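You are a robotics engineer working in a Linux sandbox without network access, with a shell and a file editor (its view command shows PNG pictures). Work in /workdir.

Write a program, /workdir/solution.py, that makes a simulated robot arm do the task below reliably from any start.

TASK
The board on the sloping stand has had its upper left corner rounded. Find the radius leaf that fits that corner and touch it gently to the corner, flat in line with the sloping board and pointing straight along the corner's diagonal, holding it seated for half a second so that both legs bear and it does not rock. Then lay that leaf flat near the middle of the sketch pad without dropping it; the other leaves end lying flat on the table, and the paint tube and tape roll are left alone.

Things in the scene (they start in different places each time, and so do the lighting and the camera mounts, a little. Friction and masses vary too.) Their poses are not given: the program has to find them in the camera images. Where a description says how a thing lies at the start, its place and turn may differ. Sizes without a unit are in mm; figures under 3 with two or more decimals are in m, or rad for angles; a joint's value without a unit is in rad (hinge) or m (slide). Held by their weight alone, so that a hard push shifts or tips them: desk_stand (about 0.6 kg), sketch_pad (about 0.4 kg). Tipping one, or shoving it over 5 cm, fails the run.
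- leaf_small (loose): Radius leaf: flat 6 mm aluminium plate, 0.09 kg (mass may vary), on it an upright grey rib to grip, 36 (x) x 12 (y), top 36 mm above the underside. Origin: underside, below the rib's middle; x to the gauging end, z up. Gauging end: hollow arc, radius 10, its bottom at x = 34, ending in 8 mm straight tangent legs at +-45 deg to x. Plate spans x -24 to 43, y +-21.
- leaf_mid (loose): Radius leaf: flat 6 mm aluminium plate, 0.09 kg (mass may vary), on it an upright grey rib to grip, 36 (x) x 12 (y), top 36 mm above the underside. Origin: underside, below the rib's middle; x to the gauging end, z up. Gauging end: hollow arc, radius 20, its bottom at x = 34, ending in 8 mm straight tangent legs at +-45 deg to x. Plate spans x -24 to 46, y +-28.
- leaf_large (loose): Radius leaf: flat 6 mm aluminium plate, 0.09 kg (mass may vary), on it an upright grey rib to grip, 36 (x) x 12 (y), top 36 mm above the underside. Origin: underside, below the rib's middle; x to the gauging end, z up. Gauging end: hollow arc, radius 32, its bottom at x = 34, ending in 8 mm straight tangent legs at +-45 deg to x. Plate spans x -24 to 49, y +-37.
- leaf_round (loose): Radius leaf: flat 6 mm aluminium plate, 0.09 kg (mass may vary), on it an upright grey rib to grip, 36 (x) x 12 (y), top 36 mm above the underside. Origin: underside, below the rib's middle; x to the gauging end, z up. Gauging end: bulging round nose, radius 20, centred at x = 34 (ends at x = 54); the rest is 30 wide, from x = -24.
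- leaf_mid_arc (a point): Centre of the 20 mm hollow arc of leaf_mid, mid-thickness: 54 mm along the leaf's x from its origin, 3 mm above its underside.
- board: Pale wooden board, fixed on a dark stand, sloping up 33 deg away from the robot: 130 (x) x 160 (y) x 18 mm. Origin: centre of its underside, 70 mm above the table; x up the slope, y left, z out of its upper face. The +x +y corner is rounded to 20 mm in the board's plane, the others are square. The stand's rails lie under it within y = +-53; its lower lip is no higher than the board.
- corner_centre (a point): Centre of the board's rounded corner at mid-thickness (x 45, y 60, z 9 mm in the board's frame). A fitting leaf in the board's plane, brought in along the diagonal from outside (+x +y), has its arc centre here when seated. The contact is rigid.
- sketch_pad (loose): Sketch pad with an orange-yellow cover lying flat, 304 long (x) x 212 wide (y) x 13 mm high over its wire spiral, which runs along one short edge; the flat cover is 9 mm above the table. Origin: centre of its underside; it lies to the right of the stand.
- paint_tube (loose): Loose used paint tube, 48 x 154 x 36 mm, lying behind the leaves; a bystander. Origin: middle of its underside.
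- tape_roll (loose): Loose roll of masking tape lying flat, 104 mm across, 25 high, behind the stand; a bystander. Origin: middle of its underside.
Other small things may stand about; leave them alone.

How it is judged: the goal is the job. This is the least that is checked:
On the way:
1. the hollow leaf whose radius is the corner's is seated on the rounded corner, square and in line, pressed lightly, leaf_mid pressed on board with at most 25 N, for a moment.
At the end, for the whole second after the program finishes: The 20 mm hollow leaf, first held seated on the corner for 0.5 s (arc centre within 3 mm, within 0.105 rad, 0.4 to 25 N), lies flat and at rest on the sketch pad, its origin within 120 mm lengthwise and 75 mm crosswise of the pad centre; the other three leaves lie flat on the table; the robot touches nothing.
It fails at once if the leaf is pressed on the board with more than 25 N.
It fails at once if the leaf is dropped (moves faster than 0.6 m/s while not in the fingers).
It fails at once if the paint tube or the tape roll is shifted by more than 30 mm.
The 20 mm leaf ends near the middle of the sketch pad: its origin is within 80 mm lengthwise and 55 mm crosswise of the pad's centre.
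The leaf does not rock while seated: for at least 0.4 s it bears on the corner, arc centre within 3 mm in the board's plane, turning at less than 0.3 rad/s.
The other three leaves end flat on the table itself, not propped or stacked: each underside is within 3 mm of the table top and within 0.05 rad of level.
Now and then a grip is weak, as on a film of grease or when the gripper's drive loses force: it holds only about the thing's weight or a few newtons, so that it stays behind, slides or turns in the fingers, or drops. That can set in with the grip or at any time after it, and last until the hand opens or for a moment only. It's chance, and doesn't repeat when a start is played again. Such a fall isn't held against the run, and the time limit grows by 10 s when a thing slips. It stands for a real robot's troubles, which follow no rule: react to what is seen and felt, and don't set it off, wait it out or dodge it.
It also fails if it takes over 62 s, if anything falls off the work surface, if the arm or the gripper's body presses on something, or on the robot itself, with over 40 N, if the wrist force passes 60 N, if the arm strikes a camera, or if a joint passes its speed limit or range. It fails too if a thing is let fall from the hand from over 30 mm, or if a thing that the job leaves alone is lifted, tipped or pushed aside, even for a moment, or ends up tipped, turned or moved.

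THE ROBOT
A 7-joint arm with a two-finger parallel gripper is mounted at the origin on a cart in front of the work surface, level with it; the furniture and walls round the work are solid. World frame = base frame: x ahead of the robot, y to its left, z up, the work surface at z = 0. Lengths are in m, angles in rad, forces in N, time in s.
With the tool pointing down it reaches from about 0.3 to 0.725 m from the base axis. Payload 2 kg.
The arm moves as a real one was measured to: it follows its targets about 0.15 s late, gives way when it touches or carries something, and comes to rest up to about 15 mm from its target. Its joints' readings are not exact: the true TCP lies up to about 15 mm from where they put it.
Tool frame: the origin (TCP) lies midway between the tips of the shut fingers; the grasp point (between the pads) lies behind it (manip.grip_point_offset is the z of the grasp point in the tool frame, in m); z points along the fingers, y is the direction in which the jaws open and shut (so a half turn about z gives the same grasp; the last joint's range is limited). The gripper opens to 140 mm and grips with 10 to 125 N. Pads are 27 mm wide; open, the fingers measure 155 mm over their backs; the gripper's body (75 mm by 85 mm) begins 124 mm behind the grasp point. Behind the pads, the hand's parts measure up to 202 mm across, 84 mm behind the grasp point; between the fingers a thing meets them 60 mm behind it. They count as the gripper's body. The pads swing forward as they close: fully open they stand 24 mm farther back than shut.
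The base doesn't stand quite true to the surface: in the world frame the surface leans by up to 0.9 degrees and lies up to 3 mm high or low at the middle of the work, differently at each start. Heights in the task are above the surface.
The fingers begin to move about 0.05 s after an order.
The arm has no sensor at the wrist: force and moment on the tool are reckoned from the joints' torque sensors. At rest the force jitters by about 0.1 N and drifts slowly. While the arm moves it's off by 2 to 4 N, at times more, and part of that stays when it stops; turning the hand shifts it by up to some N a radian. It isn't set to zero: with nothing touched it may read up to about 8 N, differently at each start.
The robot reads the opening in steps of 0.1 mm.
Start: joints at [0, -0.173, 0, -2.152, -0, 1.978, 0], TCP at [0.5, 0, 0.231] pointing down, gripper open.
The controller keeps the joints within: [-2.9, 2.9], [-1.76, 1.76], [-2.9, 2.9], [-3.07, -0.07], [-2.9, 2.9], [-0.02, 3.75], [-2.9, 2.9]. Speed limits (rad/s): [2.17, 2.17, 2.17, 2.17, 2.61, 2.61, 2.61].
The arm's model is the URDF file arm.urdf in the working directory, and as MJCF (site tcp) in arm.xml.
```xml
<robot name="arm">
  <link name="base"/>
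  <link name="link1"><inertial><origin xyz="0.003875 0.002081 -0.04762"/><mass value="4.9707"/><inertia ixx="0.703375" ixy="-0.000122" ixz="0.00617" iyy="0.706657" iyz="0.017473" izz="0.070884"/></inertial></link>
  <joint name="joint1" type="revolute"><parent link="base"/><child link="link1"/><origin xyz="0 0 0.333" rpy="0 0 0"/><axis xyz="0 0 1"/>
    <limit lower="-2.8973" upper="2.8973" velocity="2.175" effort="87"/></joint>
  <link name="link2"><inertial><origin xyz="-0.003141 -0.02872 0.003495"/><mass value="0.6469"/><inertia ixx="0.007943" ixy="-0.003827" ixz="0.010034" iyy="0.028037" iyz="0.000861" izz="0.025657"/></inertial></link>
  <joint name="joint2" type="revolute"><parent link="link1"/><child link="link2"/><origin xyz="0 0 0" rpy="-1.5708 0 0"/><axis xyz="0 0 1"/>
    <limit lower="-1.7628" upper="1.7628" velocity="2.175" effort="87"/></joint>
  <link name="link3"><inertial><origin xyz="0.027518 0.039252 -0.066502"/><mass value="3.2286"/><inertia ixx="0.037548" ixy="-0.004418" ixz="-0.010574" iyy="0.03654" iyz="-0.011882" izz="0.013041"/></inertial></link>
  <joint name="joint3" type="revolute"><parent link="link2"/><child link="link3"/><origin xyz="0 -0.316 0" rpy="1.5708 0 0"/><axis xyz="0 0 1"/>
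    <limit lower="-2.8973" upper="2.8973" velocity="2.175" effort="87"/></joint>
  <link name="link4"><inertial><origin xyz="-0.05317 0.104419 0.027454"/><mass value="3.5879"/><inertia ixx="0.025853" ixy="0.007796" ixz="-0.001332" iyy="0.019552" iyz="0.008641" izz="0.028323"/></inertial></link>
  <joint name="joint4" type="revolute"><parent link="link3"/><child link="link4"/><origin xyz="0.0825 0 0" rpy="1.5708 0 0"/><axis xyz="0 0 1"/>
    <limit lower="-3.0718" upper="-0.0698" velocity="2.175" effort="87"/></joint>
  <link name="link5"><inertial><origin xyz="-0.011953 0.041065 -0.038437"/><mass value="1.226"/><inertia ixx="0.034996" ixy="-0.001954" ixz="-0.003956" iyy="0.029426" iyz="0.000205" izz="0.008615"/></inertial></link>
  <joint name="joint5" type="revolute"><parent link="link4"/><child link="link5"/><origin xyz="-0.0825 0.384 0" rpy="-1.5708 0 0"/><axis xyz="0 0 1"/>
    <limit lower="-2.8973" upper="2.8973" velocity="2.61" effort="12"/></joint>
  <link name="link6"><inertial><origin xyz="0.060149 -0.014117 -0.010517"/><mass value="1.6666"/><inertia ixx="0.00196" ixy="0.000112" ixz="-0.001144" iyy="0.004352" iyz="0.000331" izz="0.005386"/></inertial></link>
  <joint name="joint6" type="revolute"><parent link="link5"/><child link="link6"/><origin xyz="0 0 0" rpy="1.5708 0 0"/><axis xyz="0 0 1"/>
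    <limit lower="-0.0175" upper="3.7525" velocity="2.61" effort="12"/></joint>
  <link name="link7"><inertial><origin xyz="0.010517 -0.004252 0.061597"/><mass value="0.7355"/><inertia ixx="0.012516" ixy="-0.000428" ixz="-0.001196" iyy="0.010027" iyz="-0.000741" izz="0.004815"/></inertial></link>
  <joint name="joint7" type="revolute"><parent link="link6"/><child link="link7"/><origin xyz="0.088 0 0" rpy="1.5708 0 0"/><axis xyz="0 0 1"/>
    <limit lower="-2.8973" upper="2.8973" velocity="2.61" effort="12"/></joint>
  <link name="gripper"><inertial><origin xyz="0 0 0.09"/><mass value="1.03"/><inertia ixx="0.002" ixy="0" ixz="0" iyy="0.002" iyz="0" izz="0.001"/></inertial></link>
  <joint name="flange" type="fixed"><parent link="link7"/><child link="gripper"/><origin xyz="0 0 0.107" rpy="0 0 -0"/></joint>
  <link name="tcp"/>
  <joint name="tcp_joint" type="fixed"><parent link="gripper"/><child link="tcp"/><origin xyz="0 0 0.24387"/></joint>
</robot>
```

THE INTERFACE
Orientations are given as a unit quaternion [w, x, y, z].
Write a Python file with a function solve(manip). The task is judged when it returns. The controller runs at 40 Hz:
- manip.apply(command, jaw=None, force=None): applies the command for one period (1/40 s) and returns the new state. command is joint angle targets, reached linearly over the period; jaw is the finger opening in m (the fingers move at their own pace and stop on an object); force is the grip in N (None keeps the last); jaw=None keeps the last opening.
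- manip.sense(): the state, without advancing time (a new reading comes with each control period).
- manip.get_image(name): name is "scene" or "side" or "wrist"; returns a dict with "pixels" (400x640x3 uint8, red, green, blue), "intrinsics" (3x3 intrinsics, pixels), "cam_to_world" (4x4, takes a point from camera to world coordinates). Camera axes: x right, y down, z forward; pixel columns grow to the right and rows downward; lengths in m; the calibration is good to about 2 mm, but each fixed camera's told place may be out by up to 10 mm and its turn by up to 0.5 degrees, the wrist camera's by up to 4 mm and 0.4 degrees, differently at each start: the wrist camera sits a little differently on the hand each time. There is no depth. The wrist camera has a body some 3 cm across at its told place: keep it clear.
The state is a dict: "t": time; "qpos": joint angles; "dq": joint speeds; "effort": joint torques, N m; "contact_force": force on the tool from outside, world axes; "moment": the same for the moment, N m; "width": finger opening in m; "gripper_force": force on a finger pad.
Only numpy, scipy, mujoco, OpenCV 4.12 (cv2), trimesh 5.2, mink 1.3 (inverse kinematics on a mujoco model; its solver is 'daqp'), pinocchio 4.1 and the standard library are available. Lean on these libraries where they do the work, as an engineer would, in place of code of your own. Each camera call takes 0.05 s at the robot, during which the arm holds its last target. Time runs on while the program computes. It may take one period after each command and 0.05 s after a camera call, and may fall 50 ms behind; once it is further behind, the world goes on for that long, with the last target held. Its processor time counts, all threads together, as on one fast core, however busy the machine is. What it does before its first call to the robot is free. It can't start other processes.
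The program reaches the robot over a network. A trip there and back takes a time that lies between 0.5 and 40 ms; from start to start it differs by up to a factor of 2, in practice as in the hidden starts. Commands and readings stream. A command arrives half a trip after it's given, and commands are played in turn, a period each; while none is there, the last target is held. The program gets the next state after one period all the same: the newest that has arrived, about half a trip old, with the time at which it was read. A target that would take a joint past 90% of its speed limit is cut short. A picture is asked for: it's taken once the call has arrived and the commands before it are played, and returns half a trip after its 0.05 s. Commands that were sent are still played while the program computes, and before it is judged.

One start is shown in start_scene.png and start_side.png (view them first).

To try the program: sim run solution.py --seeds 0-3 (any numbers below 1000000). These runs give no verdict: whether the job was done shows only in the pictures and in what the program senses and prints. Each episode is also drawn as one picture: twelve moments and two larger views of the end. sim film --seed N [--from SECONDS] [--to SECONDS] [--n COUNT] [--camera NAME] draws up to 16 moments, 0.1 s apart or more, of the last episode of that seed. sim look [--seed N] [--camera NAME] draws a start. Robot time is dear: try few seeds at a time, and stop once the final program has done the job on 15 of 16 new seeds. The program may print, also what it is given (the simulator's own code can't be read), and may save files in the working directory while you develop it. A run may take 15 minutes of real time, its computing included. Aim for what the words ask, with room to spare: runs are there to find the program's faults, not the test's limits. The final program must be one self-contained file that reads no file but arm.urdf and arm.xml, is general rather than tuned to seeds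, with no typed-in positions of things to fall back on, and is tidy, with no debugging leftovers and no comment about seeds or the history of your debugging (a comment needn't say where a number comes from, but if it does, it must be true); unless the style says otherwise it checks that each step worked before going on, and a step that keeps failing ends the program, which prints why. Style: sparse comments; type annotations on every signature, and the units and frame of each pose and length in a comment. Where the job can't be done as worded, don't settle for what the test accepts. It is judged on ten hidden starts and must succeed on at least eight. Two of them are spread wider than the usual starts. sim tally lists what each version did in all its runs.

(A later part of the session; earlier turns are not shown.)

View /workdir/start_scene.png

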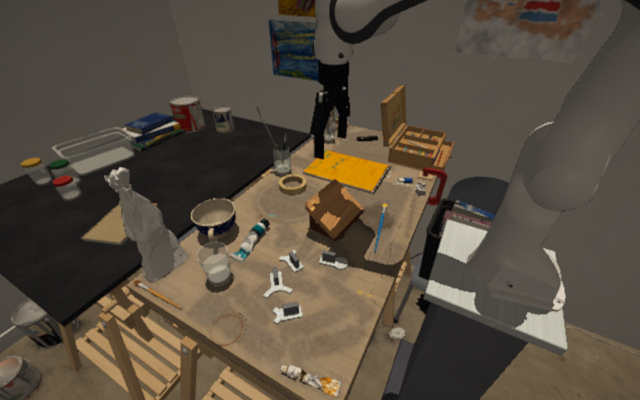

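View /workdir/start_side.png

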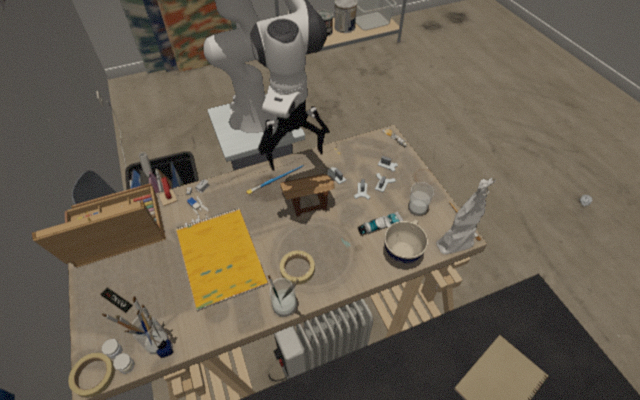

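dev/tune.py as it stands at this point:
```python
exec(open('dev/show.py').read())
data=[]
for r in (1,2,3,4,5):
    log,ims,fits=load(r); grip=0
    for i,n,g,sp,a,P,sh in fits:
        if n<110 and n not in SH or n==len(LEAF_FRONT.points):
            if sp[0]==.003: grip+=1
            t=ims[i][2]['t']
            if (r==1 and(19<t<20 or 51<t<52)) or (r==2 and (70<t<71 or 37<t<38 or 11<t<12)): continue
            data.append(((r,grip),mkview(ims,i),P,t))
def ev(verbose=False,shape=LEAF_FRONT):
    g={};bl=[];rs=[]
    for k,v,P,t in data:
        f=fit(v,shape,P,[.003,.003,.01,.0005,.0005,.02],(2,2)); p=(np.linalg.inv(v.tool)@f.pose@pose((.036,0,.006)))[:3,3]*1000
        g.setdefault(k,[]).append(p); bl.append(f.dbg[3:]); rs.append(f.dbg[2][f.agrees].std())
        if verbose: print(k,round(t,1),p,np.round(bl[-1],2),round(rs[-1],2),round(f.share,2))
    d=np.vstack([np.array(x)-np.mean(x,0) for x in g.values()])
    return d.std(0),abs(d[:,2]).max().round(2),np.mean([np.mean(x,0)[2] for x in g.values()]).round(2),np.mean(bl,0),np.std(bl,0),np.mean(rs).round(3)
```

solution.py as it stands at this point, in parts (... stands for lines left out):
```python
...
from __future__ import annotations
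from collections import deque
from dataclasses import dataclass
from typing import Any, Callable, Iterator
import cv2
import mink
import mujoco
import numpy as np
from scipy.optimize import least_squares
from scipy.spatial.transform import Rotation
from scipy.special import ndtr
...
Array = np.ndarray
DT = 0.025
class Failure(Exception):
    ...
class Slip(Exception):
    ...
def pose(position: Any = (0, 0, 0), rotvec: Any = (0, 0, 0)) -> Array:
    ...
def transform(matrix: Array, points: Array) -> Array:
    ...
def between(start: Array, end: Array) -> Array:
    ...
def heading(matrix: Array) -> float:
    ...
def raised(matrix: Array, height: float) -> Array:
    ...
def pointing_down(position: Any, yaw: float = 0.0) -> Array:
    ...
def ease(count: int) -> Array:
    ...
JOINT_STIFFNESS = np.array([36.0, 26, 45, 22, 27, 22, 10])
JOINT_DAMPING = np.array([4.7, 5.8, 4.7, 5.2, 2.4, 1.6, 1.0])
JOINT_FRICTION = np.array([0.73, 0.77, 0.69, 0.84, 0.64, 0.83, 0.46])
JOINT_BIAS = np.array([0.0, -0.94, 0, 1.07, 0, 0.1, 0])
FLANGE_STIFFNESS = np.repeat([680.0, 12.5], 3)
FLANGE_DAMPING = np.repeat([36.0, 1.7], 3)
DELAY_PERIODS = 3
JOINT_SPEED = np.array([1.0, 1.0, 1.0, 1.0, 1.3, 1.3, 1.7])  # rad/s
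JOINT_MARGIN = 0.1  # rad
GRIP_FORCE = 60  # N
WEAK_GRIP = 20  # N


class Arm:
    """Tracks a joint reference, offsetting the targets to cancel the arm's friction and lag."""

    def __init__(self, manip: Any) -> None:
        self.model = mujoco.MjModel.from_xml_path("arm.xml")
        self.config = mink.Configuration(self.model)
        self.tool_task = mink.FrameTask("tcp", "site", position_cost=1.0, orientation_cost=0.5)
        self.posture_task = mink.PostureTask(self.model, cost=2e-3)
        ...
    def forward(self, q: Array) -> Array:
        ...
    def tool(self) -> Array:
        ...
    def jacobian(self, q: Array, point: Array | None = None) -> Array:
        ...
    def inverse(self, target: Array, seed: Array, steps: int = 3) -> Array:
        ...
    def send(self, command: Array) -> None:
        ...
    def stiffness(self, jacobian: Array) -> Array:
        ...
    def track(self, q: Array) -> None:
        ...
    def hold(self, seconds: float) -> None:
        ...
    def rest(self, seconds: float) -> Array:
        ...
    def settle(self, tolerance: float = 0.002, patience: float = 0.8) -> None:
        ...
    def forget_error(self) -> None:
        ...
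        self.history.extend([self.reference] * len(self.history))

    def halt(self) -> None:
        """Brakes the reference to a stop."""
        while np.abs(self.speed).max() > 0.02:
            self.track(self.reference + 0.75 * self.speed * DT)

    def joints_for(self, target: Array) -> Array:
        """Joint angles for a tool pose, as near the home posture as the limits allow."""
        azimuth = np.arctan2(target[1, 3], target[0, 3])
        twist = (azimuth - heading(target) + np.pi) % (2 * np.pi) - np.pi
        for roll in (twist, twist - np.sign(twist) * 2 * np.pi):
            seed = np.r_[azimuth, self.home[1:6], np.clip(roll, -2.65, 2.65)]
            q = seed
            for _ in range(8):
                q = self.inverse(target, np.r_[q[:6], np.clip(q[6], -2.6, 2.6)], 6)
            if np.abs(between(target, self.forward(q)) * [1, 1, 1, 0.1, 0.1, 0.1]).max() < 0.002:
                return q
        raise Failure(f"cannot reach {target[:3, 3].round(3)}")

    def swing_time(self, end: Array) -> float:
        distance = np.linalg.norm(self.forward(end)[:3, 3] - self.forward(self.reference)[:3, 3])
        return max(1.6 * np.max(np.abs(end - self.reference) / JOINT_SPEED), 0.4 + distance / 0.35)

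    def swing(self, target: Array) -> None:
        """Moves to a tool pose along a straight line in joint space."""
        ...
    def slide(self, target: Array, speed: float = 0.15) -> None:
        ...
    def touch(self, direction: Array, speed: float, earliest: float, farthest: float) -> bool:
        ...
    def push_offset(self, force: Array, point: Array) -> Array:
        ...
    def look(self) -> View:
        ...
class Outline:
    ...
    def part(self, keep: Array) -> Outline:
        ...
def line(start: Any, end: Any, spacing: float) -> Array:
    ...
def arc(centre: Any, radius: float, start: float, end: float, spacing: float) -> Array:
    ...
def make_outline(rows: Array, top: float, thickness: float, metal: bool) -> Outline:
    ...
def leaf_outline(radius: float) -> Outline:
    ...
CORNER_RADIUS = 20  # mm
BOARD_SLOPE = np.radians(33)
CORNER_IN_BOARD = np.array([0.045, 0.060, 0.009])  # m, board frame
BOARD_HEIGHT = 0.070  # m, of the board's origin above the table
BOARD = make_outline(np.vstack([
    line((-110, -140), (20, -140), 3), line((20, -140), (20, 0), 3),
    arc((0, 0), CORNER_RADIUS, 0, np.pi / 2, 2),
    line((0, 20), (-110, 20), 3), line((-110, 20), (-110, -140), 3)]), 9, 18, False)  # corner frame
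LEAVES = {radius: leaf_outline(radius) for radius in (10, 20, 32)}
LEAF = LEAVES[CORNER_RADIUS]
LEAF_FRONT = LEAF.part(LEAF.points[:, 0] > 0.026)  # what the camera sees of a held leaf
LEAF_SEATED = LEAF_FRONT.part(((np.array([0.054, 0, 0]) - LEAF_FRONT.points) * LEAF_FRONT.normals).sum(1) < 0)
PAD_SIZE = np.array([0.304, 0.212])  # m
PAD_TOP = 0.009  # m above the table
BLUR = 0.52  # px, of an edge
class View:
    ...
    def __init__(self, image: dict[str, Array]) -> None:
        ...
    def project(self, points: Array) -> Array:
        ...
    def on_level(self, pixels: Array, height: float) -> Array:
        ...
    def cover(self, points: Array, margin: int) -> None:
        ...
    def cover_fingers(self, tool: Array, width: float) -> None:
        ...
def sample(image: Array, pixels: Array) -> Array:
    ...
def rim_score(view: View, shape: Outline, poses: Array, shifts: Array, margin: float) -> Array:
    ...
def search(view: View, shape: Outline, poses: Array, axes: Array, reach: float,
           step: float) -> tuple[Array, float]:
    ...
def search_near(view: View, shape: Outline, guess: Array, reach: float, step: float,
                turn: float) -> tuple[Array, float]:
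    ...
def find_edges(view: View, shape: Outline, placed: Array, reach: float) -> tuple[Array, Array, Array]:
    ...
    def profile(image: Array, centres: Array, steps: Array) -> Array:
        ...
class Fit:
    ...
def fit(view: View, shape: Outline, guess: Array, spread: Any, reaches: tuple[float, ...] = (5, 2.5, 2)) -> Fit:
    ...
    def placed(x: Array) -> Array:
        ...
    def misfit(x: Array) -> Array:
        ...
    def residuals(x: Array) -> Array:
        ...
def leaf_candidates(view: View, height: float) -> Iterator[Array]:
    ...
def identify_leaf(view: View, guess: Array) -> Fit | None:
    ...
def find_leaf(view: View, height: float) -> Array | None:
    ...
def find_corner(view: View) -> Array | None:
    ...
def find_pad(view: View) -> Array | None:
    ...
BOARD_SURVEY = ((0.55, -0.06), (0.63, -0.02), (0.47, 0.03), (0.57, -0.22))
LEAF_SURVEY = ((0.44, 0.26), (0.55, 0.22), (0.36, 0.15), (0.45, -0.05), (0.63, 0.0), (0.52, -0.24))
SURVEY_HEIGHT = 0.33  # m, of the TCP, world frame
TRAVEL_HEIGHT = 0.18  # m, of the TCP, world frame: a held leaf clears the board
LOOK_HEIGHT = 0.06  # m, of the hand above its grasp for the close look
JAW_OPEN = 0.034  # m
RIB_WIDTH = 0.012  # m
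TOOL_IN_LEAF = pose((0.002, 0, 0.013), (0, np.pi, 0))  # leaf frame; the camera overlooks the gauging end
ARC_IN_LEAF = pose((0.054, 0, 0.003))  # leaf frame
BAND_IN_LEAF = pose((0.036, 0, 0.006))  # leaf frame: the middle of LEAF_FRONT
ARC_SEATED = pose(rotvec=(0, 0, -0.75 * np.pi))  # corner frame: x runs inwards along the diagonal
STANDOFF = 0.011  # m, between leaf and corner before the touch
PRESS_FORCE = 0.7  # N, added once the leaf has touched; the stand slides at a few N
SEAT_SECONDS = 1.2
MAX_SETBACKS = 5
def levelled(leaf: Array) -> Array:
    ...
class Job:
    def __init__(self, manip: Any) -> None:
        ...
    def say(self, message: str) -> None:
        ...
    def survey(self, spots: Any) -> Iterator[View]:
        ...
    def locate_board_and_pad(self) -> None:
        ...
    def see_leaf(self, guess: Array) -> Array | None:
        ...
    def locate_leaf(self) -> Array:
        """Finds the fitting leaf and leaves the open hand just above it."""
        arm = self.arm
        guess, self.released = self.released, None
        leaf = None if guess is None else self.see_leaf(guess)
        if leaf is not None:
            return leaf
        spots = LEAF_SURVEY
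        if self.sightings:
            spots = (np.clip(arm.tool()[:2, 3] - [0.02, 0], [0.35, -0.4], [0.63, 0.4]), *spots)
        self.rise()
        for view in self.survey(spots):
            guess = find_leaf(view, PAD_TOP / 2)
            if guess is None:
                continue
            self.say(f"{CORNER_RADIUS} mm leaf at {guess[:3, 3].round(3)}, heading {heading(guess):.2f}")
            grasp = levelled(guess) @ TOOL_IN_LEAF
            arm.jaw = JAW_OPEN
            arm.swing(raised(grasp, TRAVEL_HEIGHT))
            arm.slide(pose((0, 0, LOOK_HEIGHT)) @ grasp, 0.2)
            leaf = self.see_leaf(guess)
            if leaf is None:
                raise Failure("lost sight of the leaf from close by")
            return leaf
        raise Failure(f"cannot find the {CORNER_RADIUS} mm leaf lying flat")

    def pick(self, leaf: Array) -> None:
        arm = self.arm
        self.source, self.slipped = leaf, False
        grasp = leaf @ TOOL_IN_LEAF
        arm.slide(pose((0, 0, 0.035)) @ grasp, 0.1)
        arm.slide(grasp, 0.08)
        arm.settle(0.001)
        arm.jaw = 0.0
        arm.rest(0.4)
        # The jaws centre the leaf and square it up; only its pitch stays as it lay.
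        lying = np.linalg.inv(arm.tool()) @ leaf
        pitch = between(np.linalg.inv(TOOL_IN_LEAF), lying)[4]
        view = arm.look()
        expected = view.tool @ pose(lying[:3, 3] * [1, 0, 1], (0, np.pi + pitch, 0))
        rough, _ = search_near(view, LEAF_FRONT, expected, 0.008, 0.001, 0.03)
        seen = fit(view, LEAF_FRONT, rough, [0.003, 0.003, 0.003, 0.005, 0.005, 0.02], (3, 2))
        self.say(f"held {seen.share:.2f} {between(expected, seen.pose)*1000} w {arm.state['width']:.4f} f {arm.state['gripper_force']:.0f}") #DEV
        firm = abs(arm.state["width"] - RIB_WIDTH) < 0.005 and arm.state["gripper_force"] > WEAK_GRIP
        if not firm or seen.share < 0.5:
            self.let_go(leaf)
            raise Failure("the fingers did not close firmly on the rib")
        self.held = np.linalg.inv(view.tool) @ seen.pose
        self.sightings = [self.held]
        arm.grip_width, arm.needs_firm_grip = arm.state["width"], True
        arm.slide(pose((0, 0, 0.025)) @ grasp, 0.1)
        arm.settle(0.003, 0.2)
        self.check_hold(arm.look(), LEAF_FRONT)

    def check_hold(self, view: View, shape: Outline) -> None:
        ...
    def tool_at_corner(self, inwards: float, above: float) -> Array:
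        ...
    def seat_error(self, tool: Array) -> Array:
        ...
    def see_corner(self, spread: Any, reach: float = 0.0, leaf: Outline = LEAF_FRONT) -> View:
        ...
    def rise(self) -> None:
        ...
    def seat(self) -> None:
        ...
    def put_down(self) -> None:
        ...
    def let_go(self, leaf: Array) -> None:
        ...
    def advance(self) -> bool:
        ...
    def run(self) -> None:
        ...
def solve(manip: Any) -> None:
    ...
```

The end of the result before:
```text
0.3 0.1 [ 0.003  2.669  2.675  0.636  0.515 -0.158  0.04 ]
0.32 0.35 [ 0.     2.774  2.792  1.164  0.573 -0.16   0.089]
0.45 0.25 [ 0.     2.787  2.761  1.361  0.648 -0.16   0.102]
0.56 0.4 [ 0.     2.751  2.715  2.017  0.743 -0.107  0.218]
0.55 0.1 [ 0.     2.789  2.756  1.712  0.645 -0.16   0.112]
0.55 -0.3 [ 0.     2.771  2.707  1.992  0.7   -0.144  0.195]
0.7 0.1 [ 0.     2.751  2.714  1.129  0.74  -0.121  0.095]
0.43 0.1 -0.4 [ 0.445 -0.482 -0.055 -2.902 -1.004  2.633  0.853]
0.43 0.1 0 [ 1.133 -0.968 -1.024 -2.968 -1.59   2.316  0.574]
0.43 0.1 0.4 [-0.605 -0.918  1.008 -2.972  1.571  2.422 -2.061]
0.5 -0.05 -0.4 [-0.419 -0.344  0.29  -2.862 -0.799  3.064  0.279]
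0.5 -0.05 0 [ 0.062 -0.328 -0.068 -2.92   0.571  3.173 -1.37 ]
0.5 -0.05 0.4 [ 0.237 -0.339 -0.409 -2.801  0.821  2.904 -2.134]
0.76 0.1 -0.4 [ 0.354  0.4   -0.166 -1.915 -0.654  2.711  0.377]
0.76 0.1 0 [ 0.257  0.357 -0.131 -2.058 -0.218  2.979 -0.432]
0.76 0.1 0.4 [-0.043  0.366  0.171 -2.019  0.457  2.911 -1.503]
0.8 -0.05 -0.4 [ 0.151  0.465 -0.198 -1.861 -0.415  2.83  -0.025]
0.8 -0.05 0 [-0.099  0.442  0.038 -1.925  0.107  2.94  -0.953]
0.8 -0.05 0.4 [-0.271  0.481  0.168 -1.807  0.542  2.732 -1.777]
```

```bash
cd /workdir; python - <<'E'
exec(open('dev/ed.py').read())
block("    def joints_for(","    def swing_time(",'''    def limit_roll(self, target: Array, near: float = 0.0) -> Array:
        """A downward tool pose, turned about the vertical into the last joint's range."""
        roll = wrist_roll(target, near)
        return target @ pose(rotvec=(0, 0, np.clip(roll, -MAX_ROLL, MAX_ROLL) - roll))

    def joints_for(self, target: Array) -> Array:
        """Joint angles for a tool pose, near the home posture."""
        roll = np.clip(wrist_roll(target), -MAX_ROLL, MAX_ROLL)
        q = self.inverse(target, np.r_[np.arctan2(target[1, 3], target[0, 3]), self.home[1:6], roll], 60)
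        if np.abs(between(target, self.forward(q)) * [1, 1, 1, 0.1, 0.1, 0.1]).max() > 0.008:
            raise Failure(f"cannot reach {target[:3, 3].round(3)}")
        return q

''')
sub(("JOINT_MARGIN = 0.1  # rad\n","JOINT_MARGIN = 0.06  # rad\nMAX_ROLL = 2.8  # rad, of the last joint\n"),
("class Arm:",'''def wrist_roll(tool: Array, near: float = 0.0) -> float:
    """Last joint's angle (rad) for a downward tool pose, within half a turn of near."""
    return (np.arctan2(tool[1, 3], tool[0, 3]) - heading(tool) - near + np.pi) % (2 * np.pi) - np.pi + near


class Arm:'''),
("""            grasp = levelled(guess) @ TOOL_IN_LEAF
            arm.jaw = JAW_OPEN
""","""            grasp = limit_roll(levelled(guess) @ TOOL_IN_LEAF)
            arm.jaw = JAW_OPEN
"""),
("""        self.source, self.slipped = leaf, False
        grasp = leaf @ TOOL_IN_LEAF
""","""        # Where the last joint cannot turn far enough, the jaws take the rib askew and turn the leaf.
        grasp = limit_roll(leaf @ TOOL_IN_LEAF, arm.reference[6])
        arm.jaw = JAW_OPEN + 0.027 * abs(between(leaf @ TOOL_IN_LEAF, grasp)[5])
        leaf = grasp @ np.linalg.inv(TOOL_IN_LEAF)
        self.source, self.slipped = leaf, False
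"""),
)
s=open('solution.py').read(); i=s.index("    def limit_roll("); j=s.index("    def joints_for(")
f=s[i:j]; s=s[:i]+s[j:]
f=''.join(l[4:] if l.startswith('    ') else l for l in f.splitlines(True)).replace('self, ','')
s=s.replace("class Arm:",f+"\nclass Arm:"); open('solution.py','w').write(s)
E
python - <<'E'
exec(open('dev/show.py').read())
arm.home=np.array([0,-.173,0,-2.152,0,1.978,0])
def seatpose(cx,cy,yaw,i,a): return pose((cx,cy,.102),(0,0,yaw))@pose(rotvec=(0,-BOARD_SLOPE,0))@ARC_SEATED@pose((i,0,a))@np.linalg.inv(ARC_IN_LEAF)@TOOL_IN_LEAF
for x,y in((.3,.1),(.32,.35),(.45,.25),(.56,.4),(.55,.1),(.55,-.3),(.7,.1)):
  r=[]
  for h in np.arange(-3.1,3.2,.1):
    g=limit_roll(pose((x,y,0),(0,0,h))@TOOL_IN_LEAF)
    q=arm.joints_for(raised(g,.18)); qq=q
    for z in np.linspace(.18,0.01,30): qq=arm.inverse(raised(g,z),qq)
    e=abs(between(raised(g,.01),arm.forward(qq))).max()
    for cx in(.46,.55,.72):
      qs=arm.joints_for(seatpose(cx,.05,0,.04,.06))
      path=np.array([arm.forward(q+u*(qs-q))[:3,3] for u in np.linspace(0,1,20)])
      line=path[0]+np.linspace(0,1,20)[:,None]*(path[-1]-path[0])
      r.append([e,abs(q[6]),abs(qq[6]),abs(q[2]),abs(q[4]),-path[:,2].min(),np.linalg.norm(path-line,axis=1).max()])
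  print(x,y,np.max(r,0))
for x,y in((.42,.05),(.45,.1),(.45,-.05),(.48,.0),(.5,.06),(.55,.05),(.6,.05),(.76,.1)):
  for yaw in(-.35,0,.35):
    try: q=q0=arm.joints_for(seatpose(x,y,yaw,.04,.06))
    except Failure as e: print(x,y,yaw,e); continue
    e0=abs(between(seatpose(x,y,yaw,.04,.06),arm.forward(q))).max()
    w=np.array([(.04,.06),(.035,.03),(-.015,.025),(-.011,0),(0,0)]); mx=0
    for a,b in zip(w,w[1:]):
        for u in np.linspace(0,1,21)[1:]:
            T=seatpose(x,y,yaw,*(a+u*(b-a))); q1=arm.inverse(T,q); mx=max(mx,abs(q1-q).max()*20/np.linalg.norm(b-a)); q=q1
    print(x,y,yaw,q0,q,'err %.4f %.4f rad/m %.1f'%(e0,abs(between(T,arm.forward(q))).max(),mx))
E
```

```text
0.3 0.1 [ 0.     2.8    2.8    0.     0.    -0.16   0.061]
0.32 0.35 [ 0.     2.8    2.8    0.     0.    -0.159  0.106]
0.45 0.25 [ 0.     2.8    2.8    0.     0.    -0.159  0.115]
0.56 0.4 [ 0.     2.8    2.8    0.     0.    -0.161  0.208]
0.55 0.1 [ 0.     2.8    2.8    0.     0.    -0.158  0.124]
0.55 -0.3 [ 0.     2.8    2.8    0.     0.    -0.158  0.125]
0.7 0.1 [ 0.     2.8    2.8    0.     0.    -0.162  0.192]
0.42 0.05 -0.35 [ 0.706 -0.881 -0.344 -3.012 -1.009  2.342  0.664] [ 0.683 -0.503 -0.426 -2.856 -1.187  2.583  0.807] err 0.0003 0.0000 rad/m 5.1
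0.42 0.05 0 cannot reach [0.389 0.058 0.165]
0.42 0.05 0.35 cannot reach [0.388 0.047 0.165]
0.45 0.1 -0.35 [ 0.074 -0.69   0.463 -2.935 -0.302  2.677  0.31 ] [-0.256 -0.406  0.669 -2.787 -0.524  2.85   0.465] err 0.0000 0.0000 rad/m 5.4
0.45 0.1 0 [ 0.637 -0.809 -0.429 -3.012 -1.023  2.625  0.28 ] [ 0.619 -0.402 -0.408 -2.828 -1.191  2.86   0.509] err 0.0002 0.0000 rad/m 6.1
0.45 0.1 0.35 [-0.401 -1.007  0.772 -3.012  1.259  2.443 -1.781] [-0.511 -0.705  1.021 -2.855  1.471  2.674 -1.874] err 0.0004 0.0000 rad/m 5.3
0.45 -0.05 -0.35 [ 0.459 -0.895 -0.555 -3.012 -1.143  2.484  0.385] [ 0.523 -0.481 -0.624 -2.831 -1.305  2.732  0.6  ] err 0.0003 0.0000 rad/m 5.9
0.45 -0.05 0 [-1.006 -1.387  1.003 -3.012  1.477  2.017 -1.821] [-1.16  -1.474  1.297 -2.888  1.762  1.932 -1.797] err 0.0016 0.0000 rad/m 93.5
0.45 -0.05 0.35 [-0.294 -0.765  0.024 -3.012  0.729  2.617 -1.98 ] [-0.064 -0.502  0.054 -2.942  0.968  2.875 -2.035] err 0.0002 0.0000 rad/m 5.1
0.48 0.0 -0.35 [-0.164 -0.688  0.385 -2.994 -0.166  2.841 -0.089] [-0.516 -0.39   0.669 -2.832 -0.338  3.022  0.067] err 0.0000 0.0000 rad/m 7.2
0.48 0.0 0 [-0.319 -0.763  0.561 -3.012  0.886  2.807 -1.346] [-0.351 -0.381  0.662 -2.859  0.919  3.082 -1.349] err 0.0002 0.0000 rad/m 6.5
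0.48 0.0 0.35 [ 0.081 -0.697 -0.203 -3.012  0.379  2.827 -1.577] [ 0.363 -0.417 -0.28  -2.924  0.532  3.069 -1.582] err 0.0001 0.0000 rad/m 6.6
0.5 0.06 -0.35 [-0.125 -0.564  0.464 -2.871 -0.33   2.8    0.183] [-0.491 -0.29   0.736 -2.694 -0.613  2.915  0.405] err 0.0000 0.0000 rad/m 6.8
0.5 0.06 0 [ 0.023 -0.604  0.192 -2.995 -0.039  2.965 -0.536] [-0.242 -0.296  0.467 -2.837 -0.154  3.133 -0.386] err 0.0000 0.0000 rad/m 7.0
0.5 0.06 0.35 [ 0.269 -0.614 -0.23  -2.987  0.167  2.936 -1.247] [ 0.485 -0.319 -0.29  -2.875  0.269  3.137 -1.222] err 0.0000 0.0000 rad/m 5.8
0.55 0.05 -0.35 [-0.186 -0.382  0.416 -2.732 -0.529  2.827  0.273] [-0.397 -0.093  0.57  -2.521 -0.887  2.842  0.553] err 0.0001 0.0000 rad/m 6.9
0.55 0.05 0 [-0.039 -0.415  0.184 -2.858 -0.069  3.019 -0.567] [-0.407 -0.149  0.54  -2.684 -0.344  3.125 -0.292] err 0.0000 0.0000 rad/m 10.0
0.55 0.05 0.35 [ 0.34  -0.428 -0.3   -2.836  0.286  2.968 -1.373] [ 0.628 -0.18  -0.43  -2.707  0.514  3.108 -1.462] err 0.0000 0.0000 rad/m 8.6
0.6 0.05 -0.35 [-0.034 -0.2    0.218 -2.563 -0.747  2.782  0.407] [-0.067  0.054  0.23  -2.357 -0.934  2.789  0.554] err 0.0001 0.0000 rad/m 4.3
0.6 0.05 0 [-0.072 -0.251  0.179 -2.707 -0.163  3.031 -0.514] [-0.293  0.009  0.371 -2.498 -0.643  3.066 -0.079] err 0.0001 0.0000 rad/m 9.7
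0.6 0.05 0.35 [ 0.333 -0.255 -0.259 -2.669  0.505  2.955 -1.543] [ 0.458 -0.025 -0.252 -2.518  0.764  3.036 -1.671] err 0.0001 0.0000 rad/m 8.9
0.76 0.1 -0.35 [ 0.378  0.263 -0.15  -1.996 -0.626  2.668  0.311] [ 0.344  0.485 -0.132 -1.76  -0.565  2.667  0.258] err 0.0000 0.0000 rad/m 4.4
0.76 0.1 0 [ 0.274  0.203 -0.125 -2.146 -0.269  2.91  -0.382] [ 0.289  0.418 -0.115 -1.923 -0.253  2.898 -0.359] err 0.0000 0.0000 rad/m 3.5
0.76 0.1 0.35 [ 0.008  0.201  0.119 -2.137  0.403  2.879 -1.379] [ 0.106  0.384  0.079 -1.974  0.308  2.915 -1.246] err 0.0000 0.0000 rad/m 3.6
```

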